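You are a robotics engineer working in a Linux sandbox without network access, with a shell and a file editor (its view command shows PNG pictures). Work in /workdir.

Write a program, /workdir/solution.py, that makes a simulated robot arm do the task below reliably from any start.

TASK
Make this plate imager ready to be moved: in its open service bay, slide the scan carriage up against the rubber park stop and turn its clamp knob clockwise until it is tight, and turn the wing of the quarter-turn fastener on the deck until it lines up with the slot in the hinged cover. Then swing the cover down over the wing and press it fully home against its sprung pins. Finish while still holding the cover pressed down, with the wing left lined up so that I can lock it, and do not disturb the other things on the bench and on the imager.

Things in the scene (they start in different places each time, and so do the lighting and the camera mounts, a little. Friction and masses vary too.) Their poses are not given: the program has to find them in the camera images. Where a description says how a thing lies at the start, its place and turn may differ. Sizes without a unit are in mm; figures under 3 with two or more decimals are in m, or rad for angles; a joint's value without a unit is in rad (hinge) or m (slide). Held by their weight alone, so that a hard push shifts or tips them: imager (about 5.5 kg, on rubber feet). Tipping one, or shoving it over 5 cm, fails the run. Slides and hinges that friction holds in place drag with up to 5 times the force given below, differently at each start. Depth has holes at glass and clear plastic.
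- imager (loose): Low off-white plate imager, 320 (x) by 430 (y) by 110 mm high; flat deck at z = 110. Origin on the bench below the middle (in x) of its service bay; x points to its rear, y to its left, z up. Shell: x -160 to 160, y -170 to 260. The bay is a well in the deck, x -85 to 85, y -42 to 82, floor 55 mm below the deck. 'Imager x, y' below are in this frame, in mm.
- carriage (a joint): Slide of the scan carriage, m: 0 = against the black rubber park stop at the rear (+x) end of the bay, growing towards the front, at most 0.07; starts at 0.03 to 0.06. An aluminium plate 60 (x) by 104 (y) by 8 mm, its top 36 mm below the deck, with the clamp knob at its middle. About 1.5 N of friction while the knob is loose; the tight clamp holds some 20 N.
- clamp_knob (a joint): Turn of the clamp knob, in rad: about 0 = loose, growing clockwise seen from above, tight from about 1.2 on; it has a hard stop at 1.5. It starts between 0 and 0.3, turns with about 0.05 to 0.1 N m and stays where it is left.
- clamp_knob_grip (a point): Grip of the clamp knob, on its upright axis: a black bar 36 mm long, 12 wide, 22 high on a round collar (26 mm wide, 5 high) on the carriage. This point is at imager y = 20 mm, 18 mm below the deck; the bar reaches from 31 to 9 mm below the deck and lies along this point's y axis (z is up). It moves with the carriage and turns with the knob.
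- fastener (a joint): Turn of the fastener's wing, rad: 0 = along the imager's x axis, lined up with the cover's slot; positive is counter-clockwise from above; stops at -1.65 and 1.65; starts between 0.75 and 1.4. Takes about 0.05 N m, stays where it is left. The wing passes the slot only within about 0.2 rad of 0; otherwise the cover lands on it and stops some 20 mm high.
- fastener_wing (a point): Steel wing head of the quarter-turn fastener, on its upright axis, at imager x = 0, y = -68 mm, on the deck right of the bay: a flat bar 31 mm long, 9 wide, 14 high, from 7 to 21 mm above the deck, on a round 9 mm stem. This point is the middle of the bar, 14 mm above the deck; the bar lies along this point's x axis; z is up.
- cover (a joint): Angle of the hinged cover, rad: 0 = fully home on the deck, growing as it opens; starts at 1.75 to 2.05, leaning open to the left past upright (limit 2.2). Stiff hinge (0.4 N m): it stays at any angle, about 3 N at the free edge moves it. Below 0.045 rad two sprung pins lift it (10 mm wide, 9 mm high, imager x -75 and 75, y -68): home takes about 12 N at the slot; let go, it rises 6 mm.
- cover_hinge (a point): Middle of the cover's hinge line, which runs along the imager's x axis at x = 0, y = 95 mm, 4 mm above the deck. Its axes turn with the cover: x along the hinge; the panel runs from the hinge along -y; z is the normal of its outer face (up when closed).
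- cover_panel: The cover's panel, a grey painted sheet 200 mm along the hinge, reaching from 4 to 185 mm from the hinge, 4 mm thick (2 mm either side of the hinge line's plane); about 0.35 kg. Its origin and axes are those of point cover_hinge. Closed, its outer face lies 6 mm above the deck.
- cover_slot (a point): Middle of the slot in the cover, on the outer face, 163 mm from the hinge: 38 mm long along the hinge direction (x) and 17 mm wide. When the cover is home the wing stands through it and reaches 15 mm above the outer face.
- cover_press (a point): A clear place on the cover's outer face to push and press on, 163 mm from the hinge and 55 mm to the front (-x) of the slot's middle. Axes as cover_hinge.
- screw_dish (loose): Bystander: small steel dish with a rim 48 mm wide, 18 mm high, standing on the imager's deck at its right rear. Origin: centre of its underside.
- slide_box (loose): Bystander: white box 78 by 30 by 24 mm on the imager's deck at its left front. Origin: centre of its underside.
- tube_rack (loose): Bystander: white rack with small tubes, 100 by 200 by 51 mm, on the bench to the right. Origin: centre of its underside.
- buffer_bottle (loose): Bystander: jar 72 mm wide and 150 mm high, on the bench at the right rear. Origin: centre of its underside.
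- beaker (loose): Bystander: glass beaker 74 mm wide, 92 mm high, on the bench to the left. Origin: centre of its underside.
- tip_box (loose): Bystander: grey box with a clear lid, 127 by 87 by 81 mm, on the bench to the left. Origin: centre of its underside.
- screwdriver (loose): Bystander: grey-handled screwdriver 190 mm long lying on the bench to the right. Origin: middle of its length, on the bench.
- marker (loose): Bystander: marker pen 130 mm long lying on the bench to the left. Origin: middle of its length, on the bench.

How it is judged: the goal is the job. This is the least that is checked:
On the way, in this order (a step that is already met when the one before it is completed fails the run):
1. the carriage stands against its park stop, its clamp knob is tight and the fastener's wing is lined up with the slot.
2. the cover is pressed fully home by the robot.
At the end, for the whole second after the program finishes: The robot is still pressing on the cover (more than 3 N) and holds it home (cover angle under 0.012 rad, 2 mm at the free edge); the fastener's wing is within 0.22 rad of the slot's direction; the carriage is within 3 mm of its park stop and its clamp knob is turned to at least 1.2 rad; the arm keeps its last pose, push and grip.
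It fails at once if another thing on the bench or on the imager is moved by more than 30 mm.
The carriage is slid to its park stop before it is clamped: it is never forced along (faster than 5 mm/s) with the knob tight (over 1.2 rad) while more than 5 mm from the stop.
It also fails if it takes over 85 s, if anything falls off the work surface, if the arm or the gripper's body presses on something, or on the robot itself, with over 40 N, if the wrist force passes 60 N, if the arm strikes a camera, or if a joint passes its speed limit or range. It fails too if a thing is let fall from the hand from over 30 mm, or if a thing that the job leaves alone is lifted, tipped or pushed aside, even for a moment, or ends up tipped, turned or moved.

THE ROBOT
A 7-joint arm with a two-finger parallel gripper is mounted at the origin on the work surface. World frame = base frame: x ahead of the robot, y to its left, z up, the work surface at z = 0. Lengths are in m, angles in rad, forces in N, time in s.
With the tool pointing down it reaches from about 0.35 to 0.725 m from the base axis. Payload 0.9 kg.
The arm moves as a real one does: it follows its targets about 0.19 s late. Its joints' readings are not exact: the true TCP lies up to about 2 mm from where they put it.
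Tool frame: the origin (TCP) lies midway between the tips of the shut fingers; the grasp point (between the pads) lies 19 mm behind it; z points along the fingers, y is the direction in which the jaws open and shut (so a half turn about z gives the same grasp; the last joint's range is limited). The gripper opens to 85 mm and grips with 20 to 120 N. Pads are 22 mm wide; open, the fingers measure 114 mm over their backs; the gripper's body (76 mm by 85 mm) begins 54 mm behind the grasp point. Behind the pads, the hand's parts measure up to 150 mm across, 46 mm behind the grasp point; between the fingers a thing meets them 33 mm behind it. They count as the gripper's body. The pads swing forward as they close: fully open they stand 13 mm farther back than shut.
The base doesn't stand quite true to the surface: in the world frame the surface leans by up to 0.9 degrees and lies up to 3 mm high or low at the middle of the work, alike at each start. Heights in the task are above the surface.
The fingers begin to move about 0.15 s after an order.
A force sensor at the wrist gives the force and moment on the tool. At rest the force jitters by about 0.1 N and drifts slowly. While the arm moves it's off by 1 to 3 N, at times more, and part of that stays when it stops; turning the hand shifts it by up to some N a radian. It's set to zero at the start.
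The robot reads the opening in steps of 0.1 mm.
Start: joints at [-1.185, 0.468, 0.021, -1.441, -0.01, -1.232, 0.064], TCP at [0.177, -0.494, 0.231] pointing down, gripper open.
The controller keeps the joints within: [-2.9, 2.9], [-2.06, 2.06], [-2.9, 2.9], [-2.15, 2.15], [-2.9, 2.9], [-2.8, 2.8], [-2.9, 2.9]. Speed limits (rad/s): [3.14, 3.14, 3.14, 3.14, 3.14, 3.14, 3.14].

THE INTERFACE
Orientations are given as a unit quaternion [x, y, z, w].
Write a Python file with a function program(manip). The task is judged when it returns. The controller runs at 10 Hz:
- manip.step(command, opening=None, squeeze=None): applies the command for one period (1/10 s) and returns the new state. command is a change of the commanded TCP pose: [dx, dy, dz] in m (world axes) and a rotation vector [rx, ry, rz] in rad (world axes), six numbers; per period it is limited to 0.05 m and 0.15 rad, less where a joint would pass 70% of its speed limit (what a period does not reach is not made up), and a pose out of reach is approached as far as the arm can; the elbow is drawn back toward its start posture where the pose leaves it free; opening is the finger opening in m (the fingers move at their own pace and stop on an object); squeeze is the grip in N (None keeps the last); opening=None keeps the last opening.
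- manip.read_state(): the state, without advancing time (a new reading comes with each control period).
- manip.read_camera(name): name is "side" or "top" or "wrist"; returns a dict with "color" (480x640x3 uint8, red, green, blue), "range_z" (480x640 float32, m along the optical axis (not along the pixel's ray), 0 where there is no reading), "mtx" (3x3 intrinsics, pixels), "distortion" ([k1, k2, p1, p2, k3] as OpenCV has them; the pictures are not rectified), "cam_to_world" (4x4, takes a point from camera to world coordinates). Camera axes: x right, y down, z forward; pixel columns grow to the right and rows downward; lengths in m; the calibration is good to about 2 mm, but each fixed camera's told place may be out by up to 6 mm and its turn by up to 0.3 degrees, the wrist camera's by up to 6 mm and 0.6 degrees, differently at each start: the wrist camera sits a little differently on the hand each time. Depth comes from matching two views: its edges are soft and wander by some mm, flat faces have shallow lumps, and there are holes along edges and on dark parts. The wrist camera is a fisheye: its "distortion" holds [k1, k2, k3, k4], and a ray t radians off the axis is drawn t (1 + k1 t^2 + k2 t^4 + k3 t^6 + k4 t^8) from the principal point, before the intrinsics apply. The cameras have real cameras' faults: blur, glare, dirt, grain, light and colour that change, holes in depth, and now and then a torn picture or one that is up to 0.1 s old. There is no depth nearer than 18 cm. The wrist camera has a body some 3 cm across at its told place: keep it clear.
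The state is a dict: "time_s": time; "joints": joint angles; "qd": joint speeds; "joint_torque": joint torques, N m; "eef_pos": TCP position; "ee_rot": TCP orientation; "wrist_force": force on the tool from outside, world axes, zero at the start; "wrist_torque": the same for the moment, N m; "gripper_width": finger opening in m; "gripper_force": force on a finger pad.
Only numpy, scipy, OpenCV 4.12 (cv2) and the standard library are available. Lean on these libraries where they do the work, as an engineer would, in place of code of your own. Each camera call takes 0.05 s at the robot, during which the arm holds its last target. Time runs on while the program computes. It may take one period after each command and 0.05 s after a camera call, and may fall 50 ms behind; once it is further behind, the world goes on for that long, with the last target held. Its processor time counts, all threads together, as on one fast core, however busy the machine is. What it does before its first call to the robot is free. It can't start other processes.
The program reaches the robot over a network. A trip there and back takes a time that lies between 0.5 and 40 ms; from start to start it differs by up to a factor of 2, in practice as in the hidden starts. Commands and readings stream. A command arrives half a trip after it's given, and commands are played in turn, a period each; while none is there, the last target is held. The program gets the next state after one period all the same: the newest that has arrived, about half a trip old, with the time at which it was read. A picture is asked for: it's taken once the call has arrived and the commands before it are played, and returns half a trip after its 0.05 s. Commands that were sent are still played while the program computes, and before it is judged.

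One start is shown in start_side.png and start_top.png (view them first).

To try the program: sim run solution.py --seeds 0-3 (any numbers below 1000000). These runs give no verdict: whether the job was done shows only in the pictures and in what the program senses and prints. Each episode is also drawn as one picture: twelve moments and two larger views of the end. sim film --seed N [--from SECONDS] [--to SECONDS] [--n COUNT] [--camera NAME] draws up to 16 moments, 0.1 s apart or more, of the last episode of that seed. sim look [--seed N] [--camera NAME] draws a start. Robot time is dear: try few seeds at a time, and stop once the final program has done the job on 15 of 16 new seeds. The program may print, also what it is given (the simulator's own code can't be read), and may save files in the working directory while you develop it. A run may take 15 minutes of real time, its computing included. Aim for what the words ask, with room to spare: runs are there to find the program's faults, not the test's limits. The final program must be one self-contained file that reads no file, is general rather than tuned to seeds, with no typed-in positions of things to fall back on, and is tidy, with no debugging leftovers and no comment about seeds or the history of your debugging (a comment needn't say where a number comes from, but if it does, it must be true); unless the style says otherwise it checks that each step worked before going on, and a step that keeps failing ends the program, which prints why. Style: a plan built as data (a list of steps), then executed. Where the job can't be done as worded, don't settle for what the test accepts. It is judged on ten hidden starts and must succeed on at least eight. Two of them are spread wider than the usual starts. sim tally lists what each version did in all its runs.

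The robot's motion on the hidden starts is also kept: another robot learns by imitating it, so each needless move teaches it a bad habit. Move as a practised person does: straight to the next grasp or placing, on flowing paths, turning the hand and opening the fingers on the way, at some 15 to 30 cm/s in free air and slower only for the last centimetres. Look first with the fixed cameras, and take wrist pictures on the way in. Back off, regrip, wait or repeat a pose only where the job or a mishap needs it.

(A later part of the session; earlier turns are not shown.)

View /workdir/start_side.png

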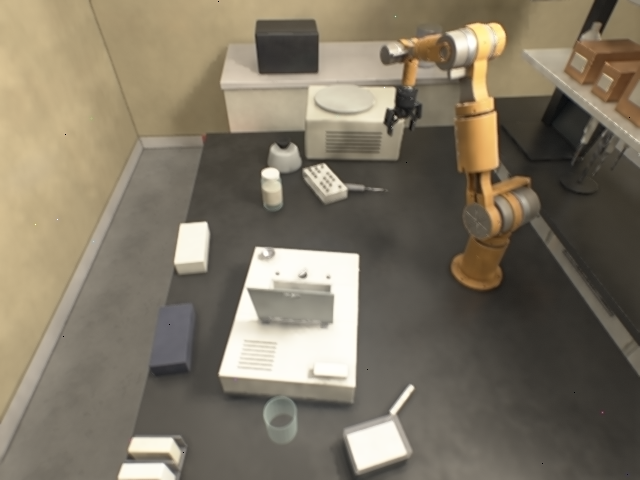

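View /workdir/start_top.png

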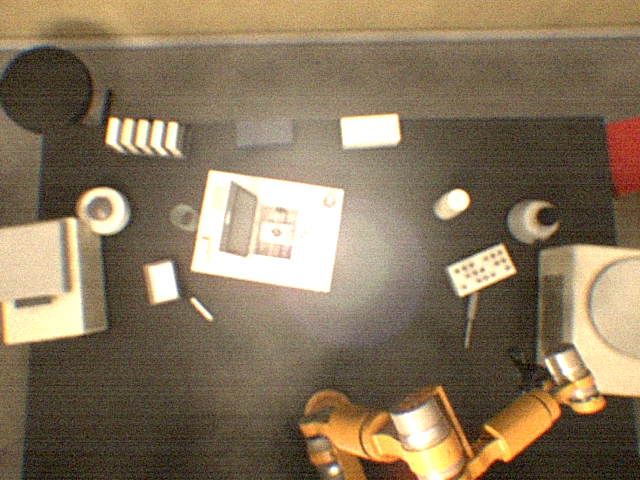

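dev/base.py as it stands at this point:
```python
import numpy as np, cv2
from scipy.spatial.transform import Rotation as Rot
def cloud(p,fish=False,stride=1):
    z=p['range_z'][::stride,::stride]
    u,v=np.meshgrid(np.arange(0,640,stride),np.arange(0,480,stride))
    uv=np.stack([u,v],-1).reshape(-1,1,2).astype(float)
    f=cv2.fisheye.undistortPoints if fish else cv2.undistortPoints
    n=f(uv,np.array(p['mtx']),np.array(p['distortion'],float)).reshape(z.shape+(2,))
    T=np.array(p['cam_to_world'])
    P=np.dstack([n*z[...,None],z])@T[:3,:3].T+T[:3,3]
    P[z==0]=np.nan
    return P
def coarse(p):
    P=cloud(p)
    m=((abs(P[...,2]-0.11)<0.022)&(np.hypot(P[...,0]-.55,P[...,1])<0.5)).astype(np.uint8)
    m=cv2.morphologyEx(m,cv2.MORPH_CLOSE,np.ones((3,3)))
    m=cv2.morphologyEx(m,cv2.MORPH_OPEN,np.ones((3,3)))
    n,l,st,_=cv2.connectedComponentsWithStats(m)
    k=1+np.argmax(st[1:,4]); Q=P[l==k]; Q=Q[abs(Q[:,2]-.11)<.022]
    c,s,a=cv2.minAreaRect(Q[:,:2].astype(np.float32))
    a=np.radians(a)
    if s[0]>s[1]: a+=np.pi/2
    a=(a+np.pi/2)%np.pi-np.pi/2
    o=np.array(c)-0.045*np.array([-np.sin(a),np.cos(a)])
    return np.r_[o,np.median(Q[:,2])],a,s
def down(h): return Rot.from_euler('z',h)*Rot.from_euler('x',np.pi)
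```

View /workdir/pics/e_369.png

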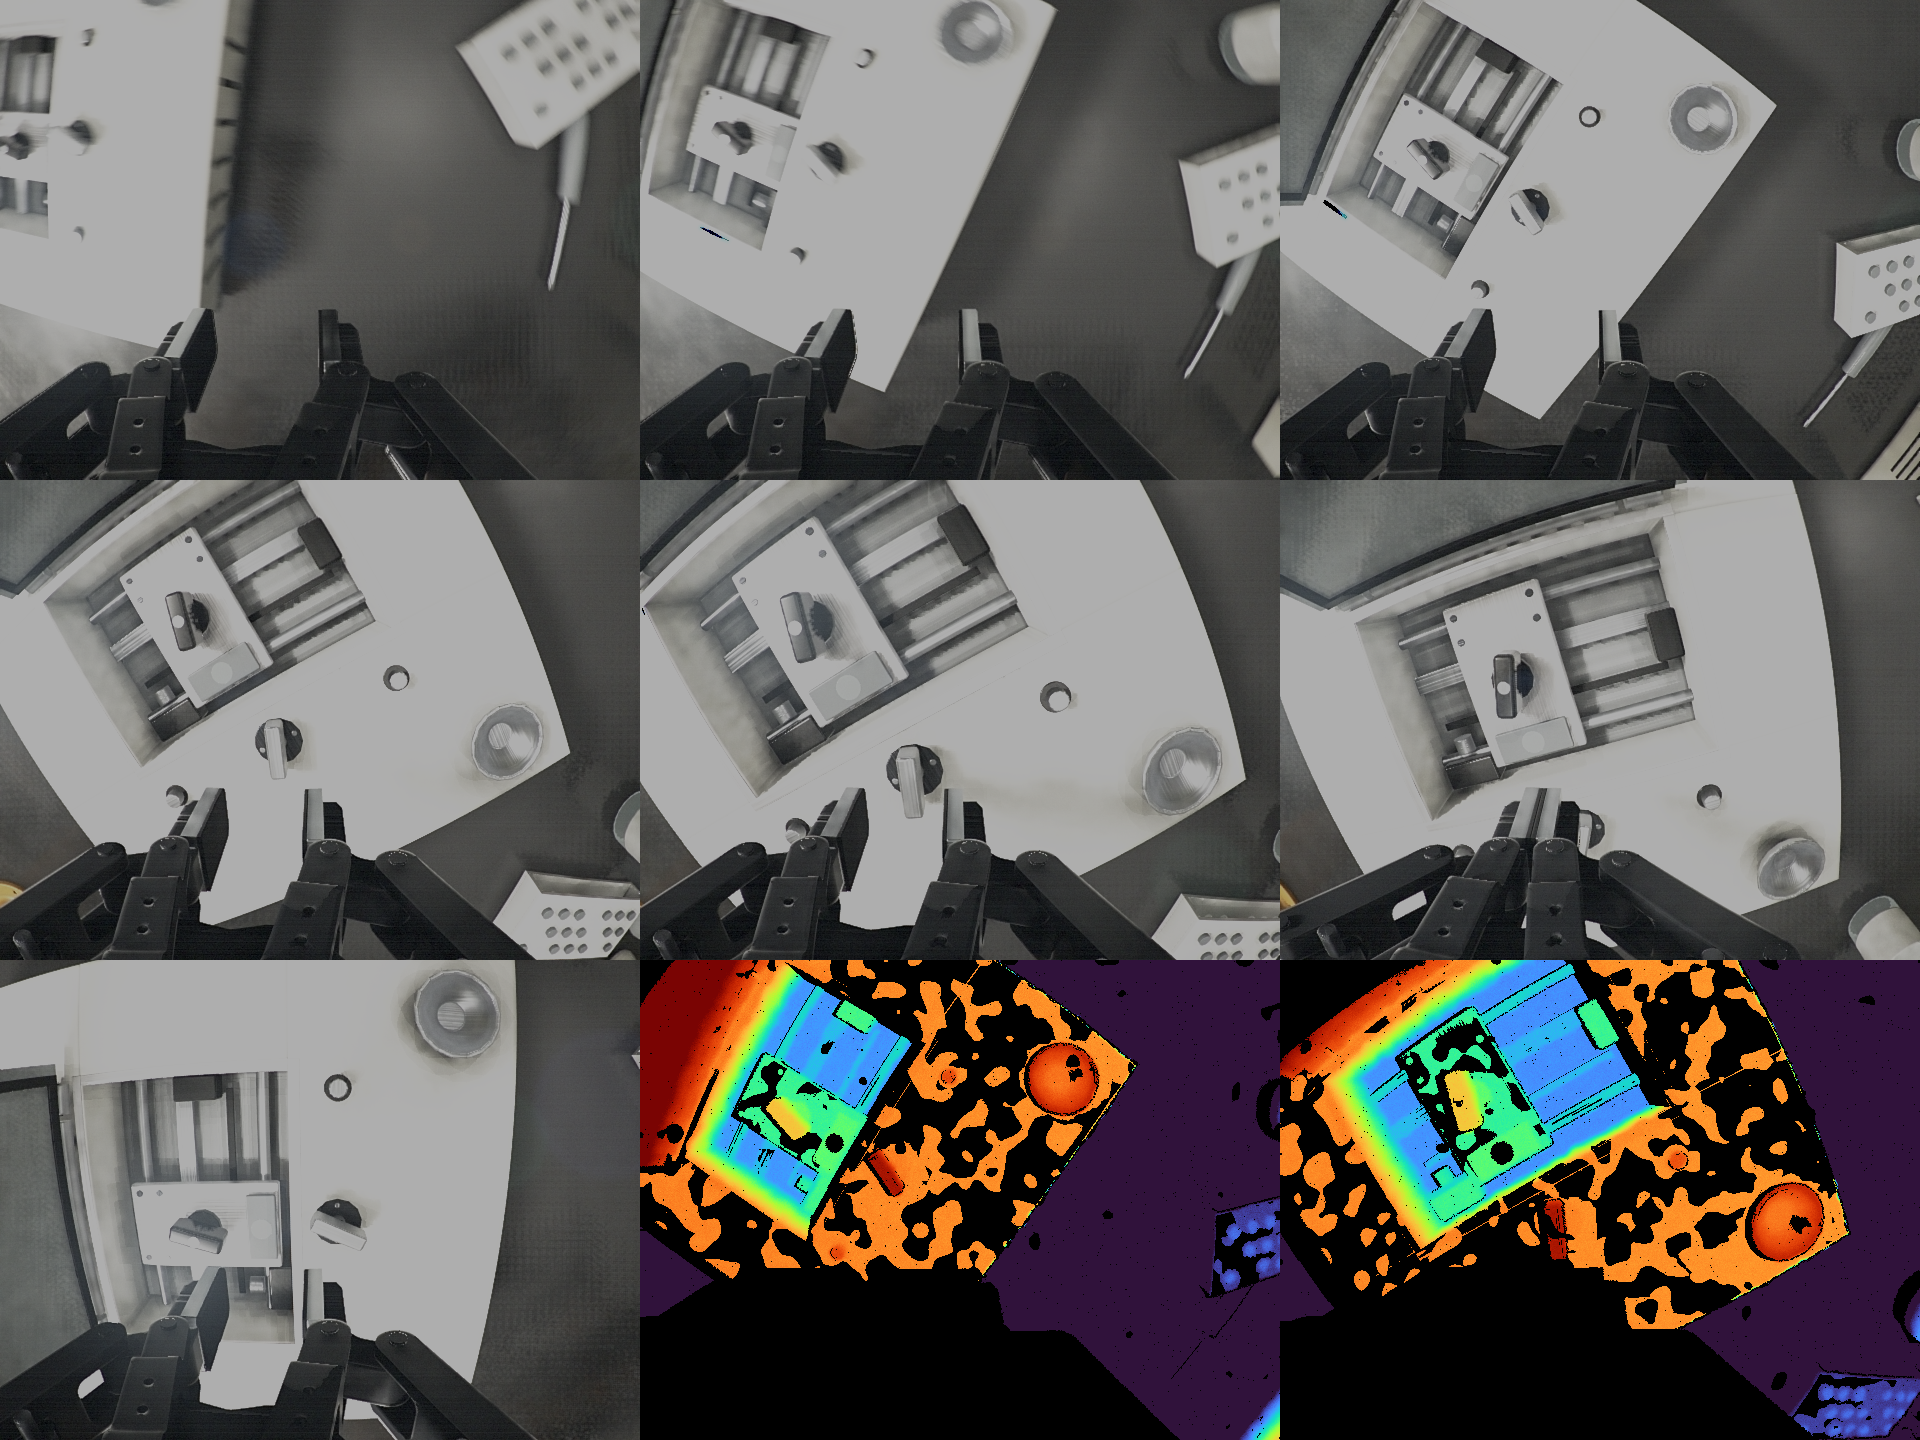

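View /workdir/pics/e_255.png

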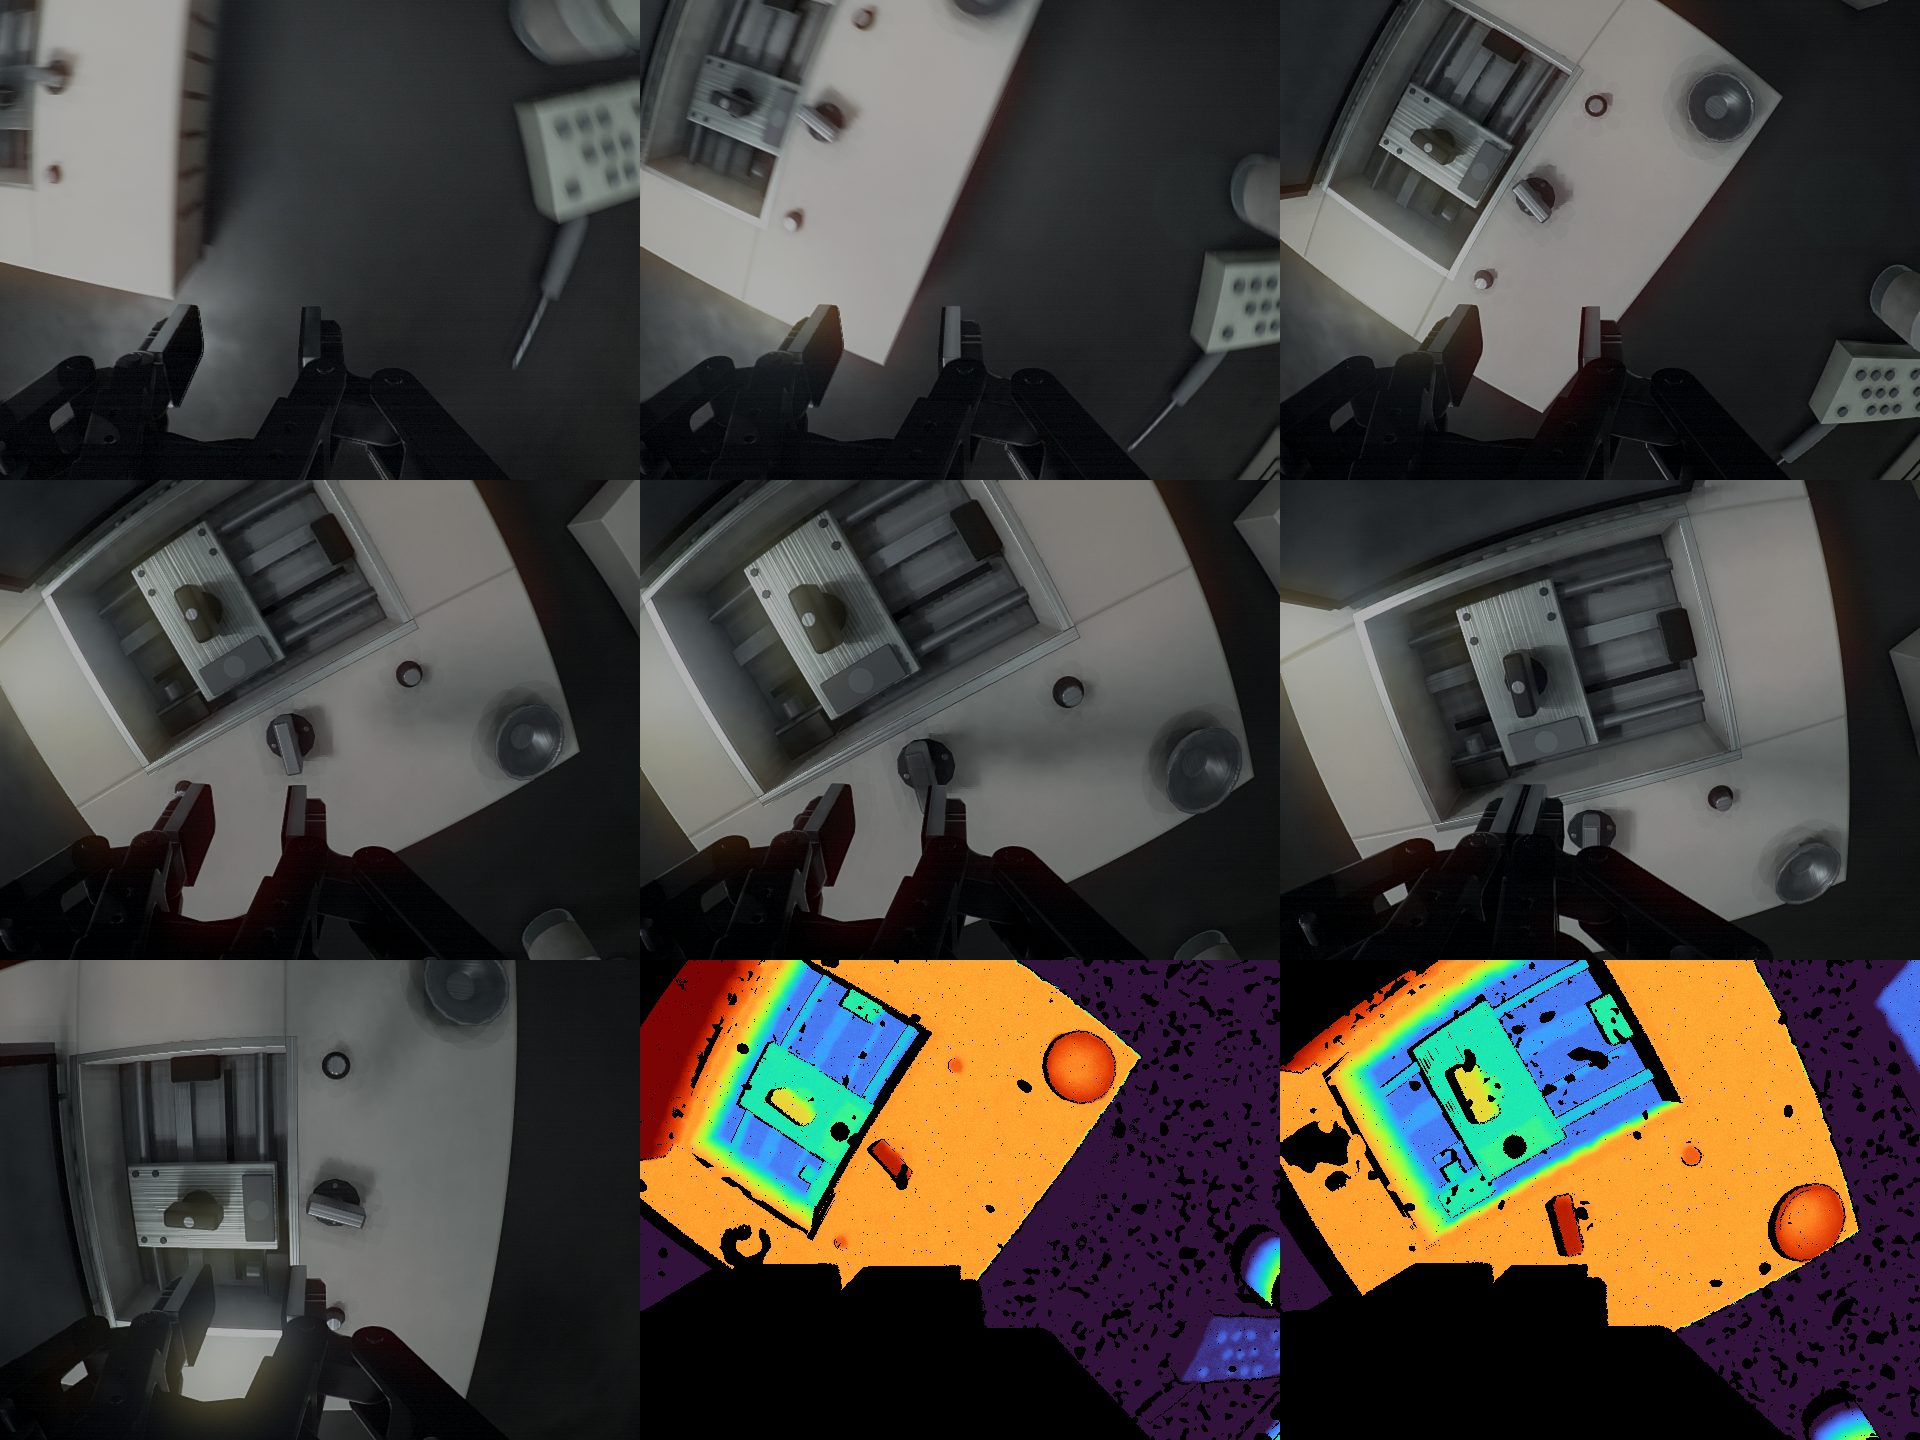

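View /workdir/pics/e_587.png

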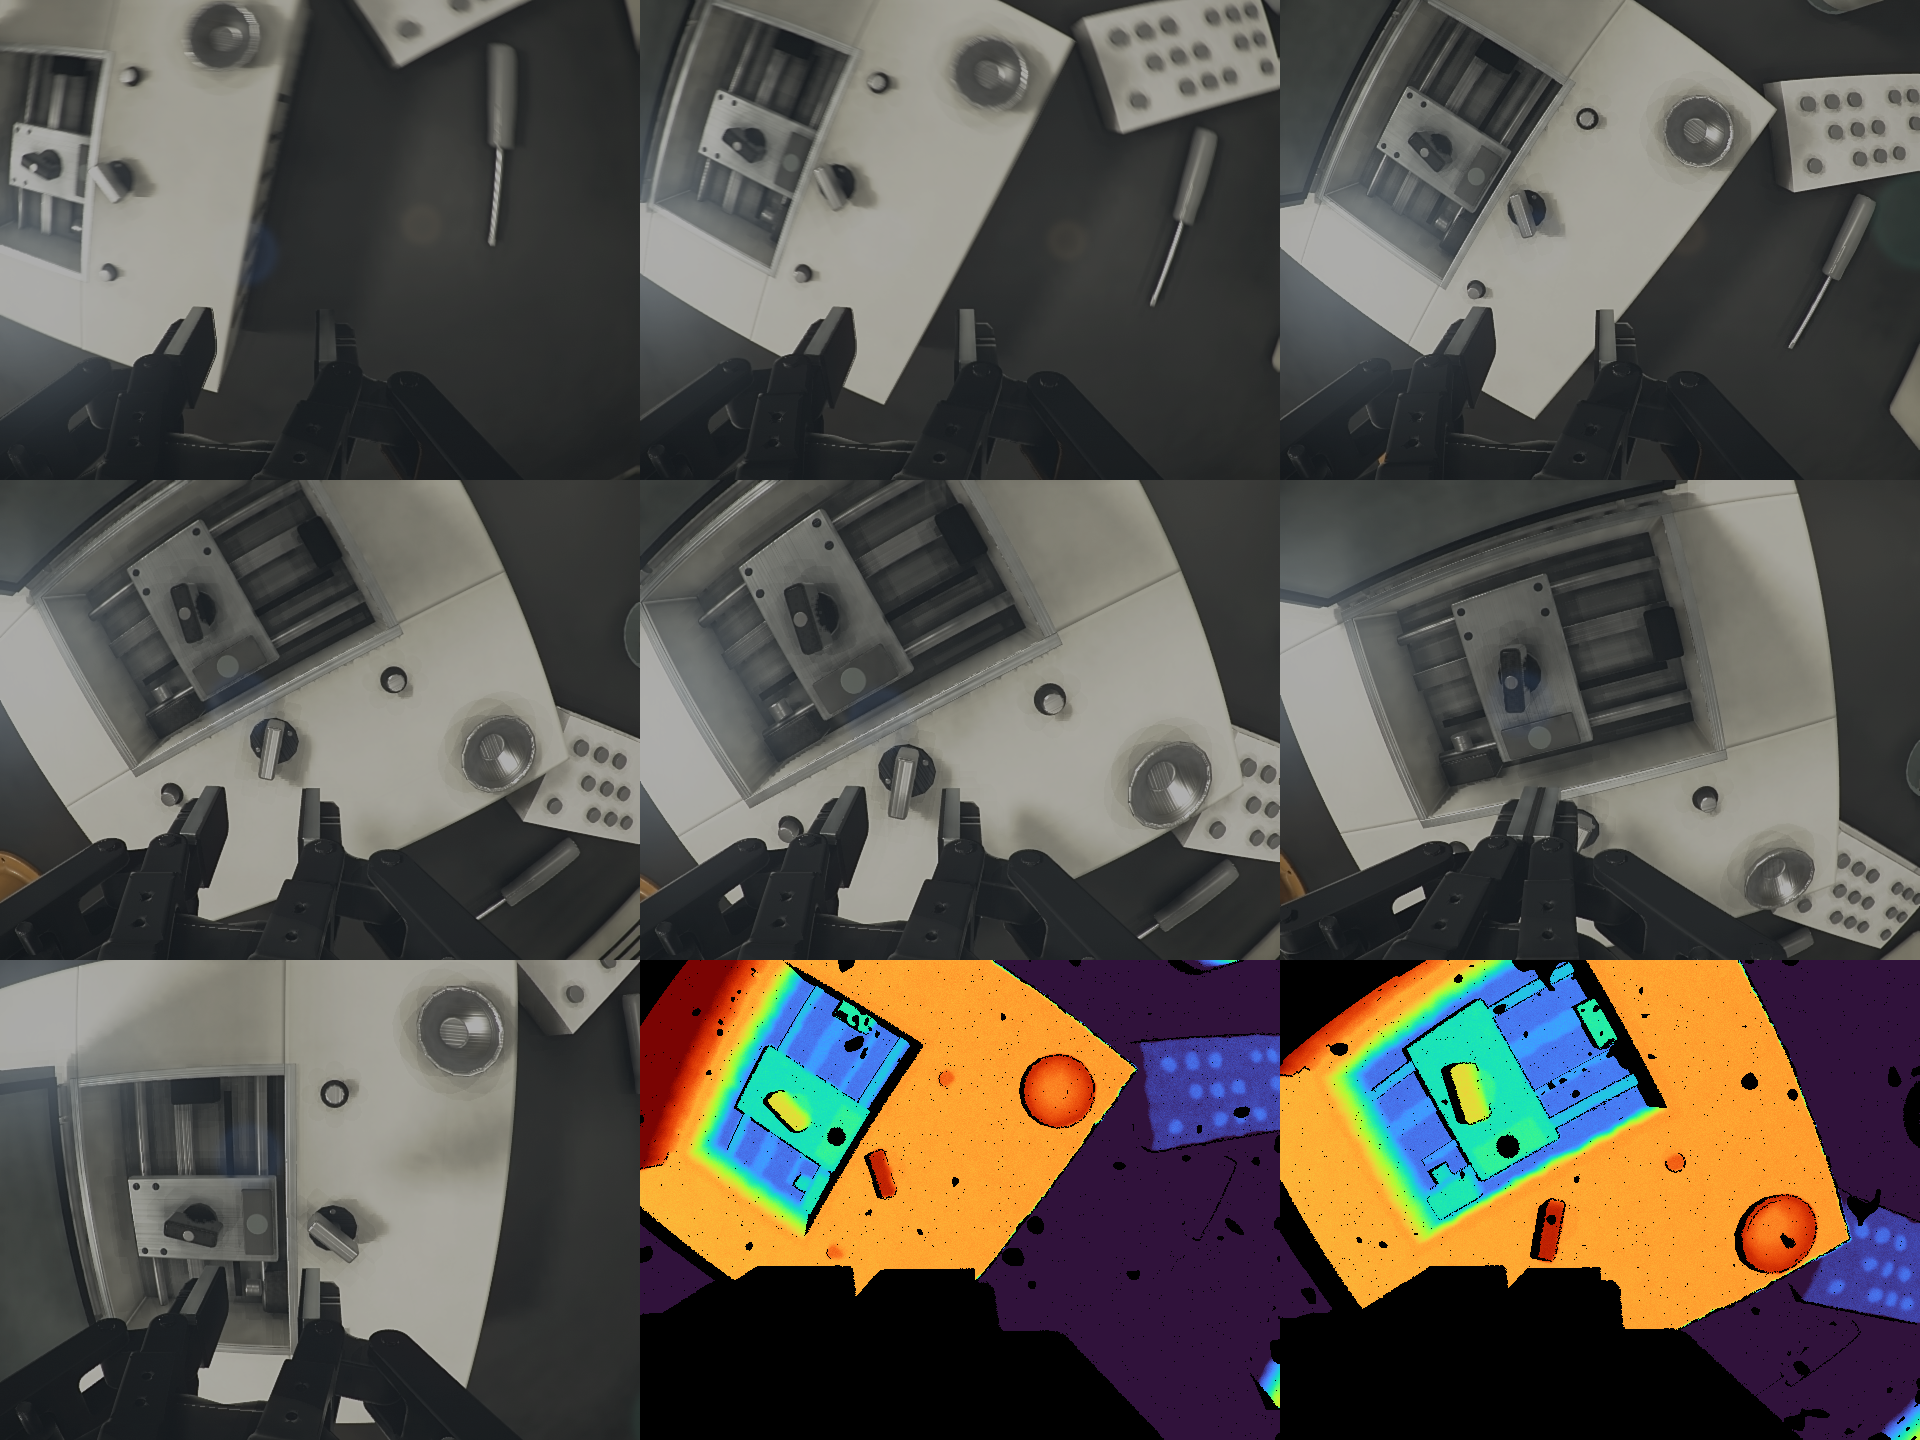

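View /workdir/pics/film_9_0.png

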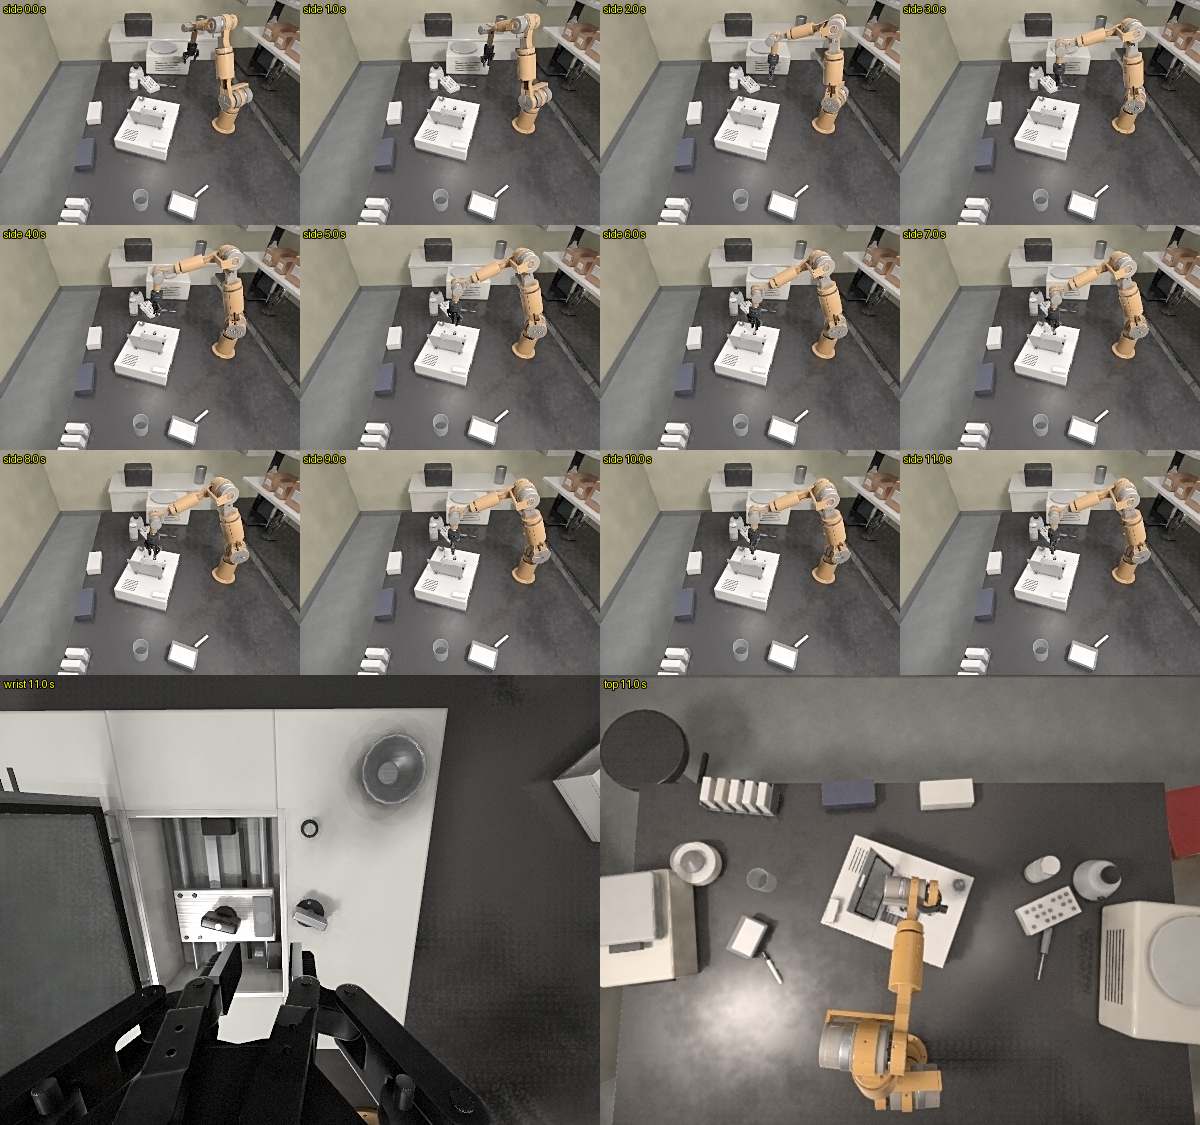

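```bash
cd /workdir; cat > dev/v3.py <<'E'
import sys,glob,pickle;sys.path.insert(0,'dev')
from base import *
rows=[]
for f in sorted(glob.glob('data/e_*')):
    d=pickle.load(open(f,'rb'));r=[]
    p,s=d['pics'][4]
    R=Rot.from_quat(s['ee_rot']);T=np.array(p['cam_to_world']);w=s['gripper_width']
    for im in (np.clip((p['color'][...,::-1]/200.)**.6*255,0,255).astype(np.uint8),np.dstack([(p['range_z']>0)*np.uint8(200)]*3)):
        im=cv2.resize(im[280:430,150:380],None,fx=4,fy=4,interpolation=cv2.INTER_CUBIC)
        for sg in(-1,1):
            B=np.array([[x,sg*(w/2+y),z-.001] for x in(-.011,.011) for y in(0,.007) for z in(0,-.0375)])
            C=(R.apply(B)+s['eef_pos']-T[:3,3])@T[:3,:3]
            uv=cv2.fisheye.distortPoints((C[:,:2]/C[:,2:])[None],p['mtx'],np.array(p['distortion']))[0]
            uv=((uv-[150,280]+.5)*4).astype(int)
            for i in range(8):
                for b in(1,2,4):
                    if not i&b: cv2.line(im,tuple(uv[i]),tuple(uv[i|b]),(0,0,255),1)
        r.append(im)
    rows.append(np.hstack(r))
cv2.imwrite('pics/v.png',np.vstack(rows))
E
python3 dev/v3.py
cat > dev/kin.py <<'E'
import sys,glob,pickle;sys.path.insert(0,'/workdir/dev')
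from base import *
from scipy.optimize import least_squares
def fk(q,L,sg):
    R=np.eye(3);p=np.zeros(3)
    offs=[[0,0,0],[0,0,L[0]],[0,0,0],[L[2],0,L[1]],[L[4],0,0],[0,0,L[3]],[L[6],0,0]]
    for i in range(7):
        p=p+R@offs[i]; R=R@Rot.from_euler('zyzyzyz'[i],sg[i]*q[i]).as_matrix()
    return p+R@[0,0,L[5]],R
if __name__=='__main__':
    S=[s for f in glob.glob('data/e_*') for s,_,_ in pickle.load(open(f,'rb'))['log'][::6]]
    import itertools
    for sg in itertools.product([1,-1],repeat=4):
        sg=[1,1,1,*sg]
        e=[(Rot.from_matrix(fk(s['joints'],np.zeros(7),sg)[1]).inv()*Rot.from_quat(s['ee_rot'])) for s in S]
        m=Rot.concatenate(e).mean(); er=max((x*m.inv()).magnitude() for x in e)
        if er<.05:
            r=least_squares(lambda L:np.concatenate([fk(s['joints'],L,sg)[0]-s['eef_pos'] for s in S]),np.ones(7)*.2)
            print(sg,er,m.as_rotvec(),r.x.round(4),abs(r.fun).max())
E
python3 dev/kin.py
```

View /workdir/pics/v.png

```text
[1, 1, 1, -1, 1, -1, 1] 7.593985165597606e-16 [-1.07843248e-18  6.97462019e-16  3.14108959e+00] [-0.7636  0.507   0.0029  0.3492 -0.0645 -0.5985  0.0506] 0.03985621171408327
```

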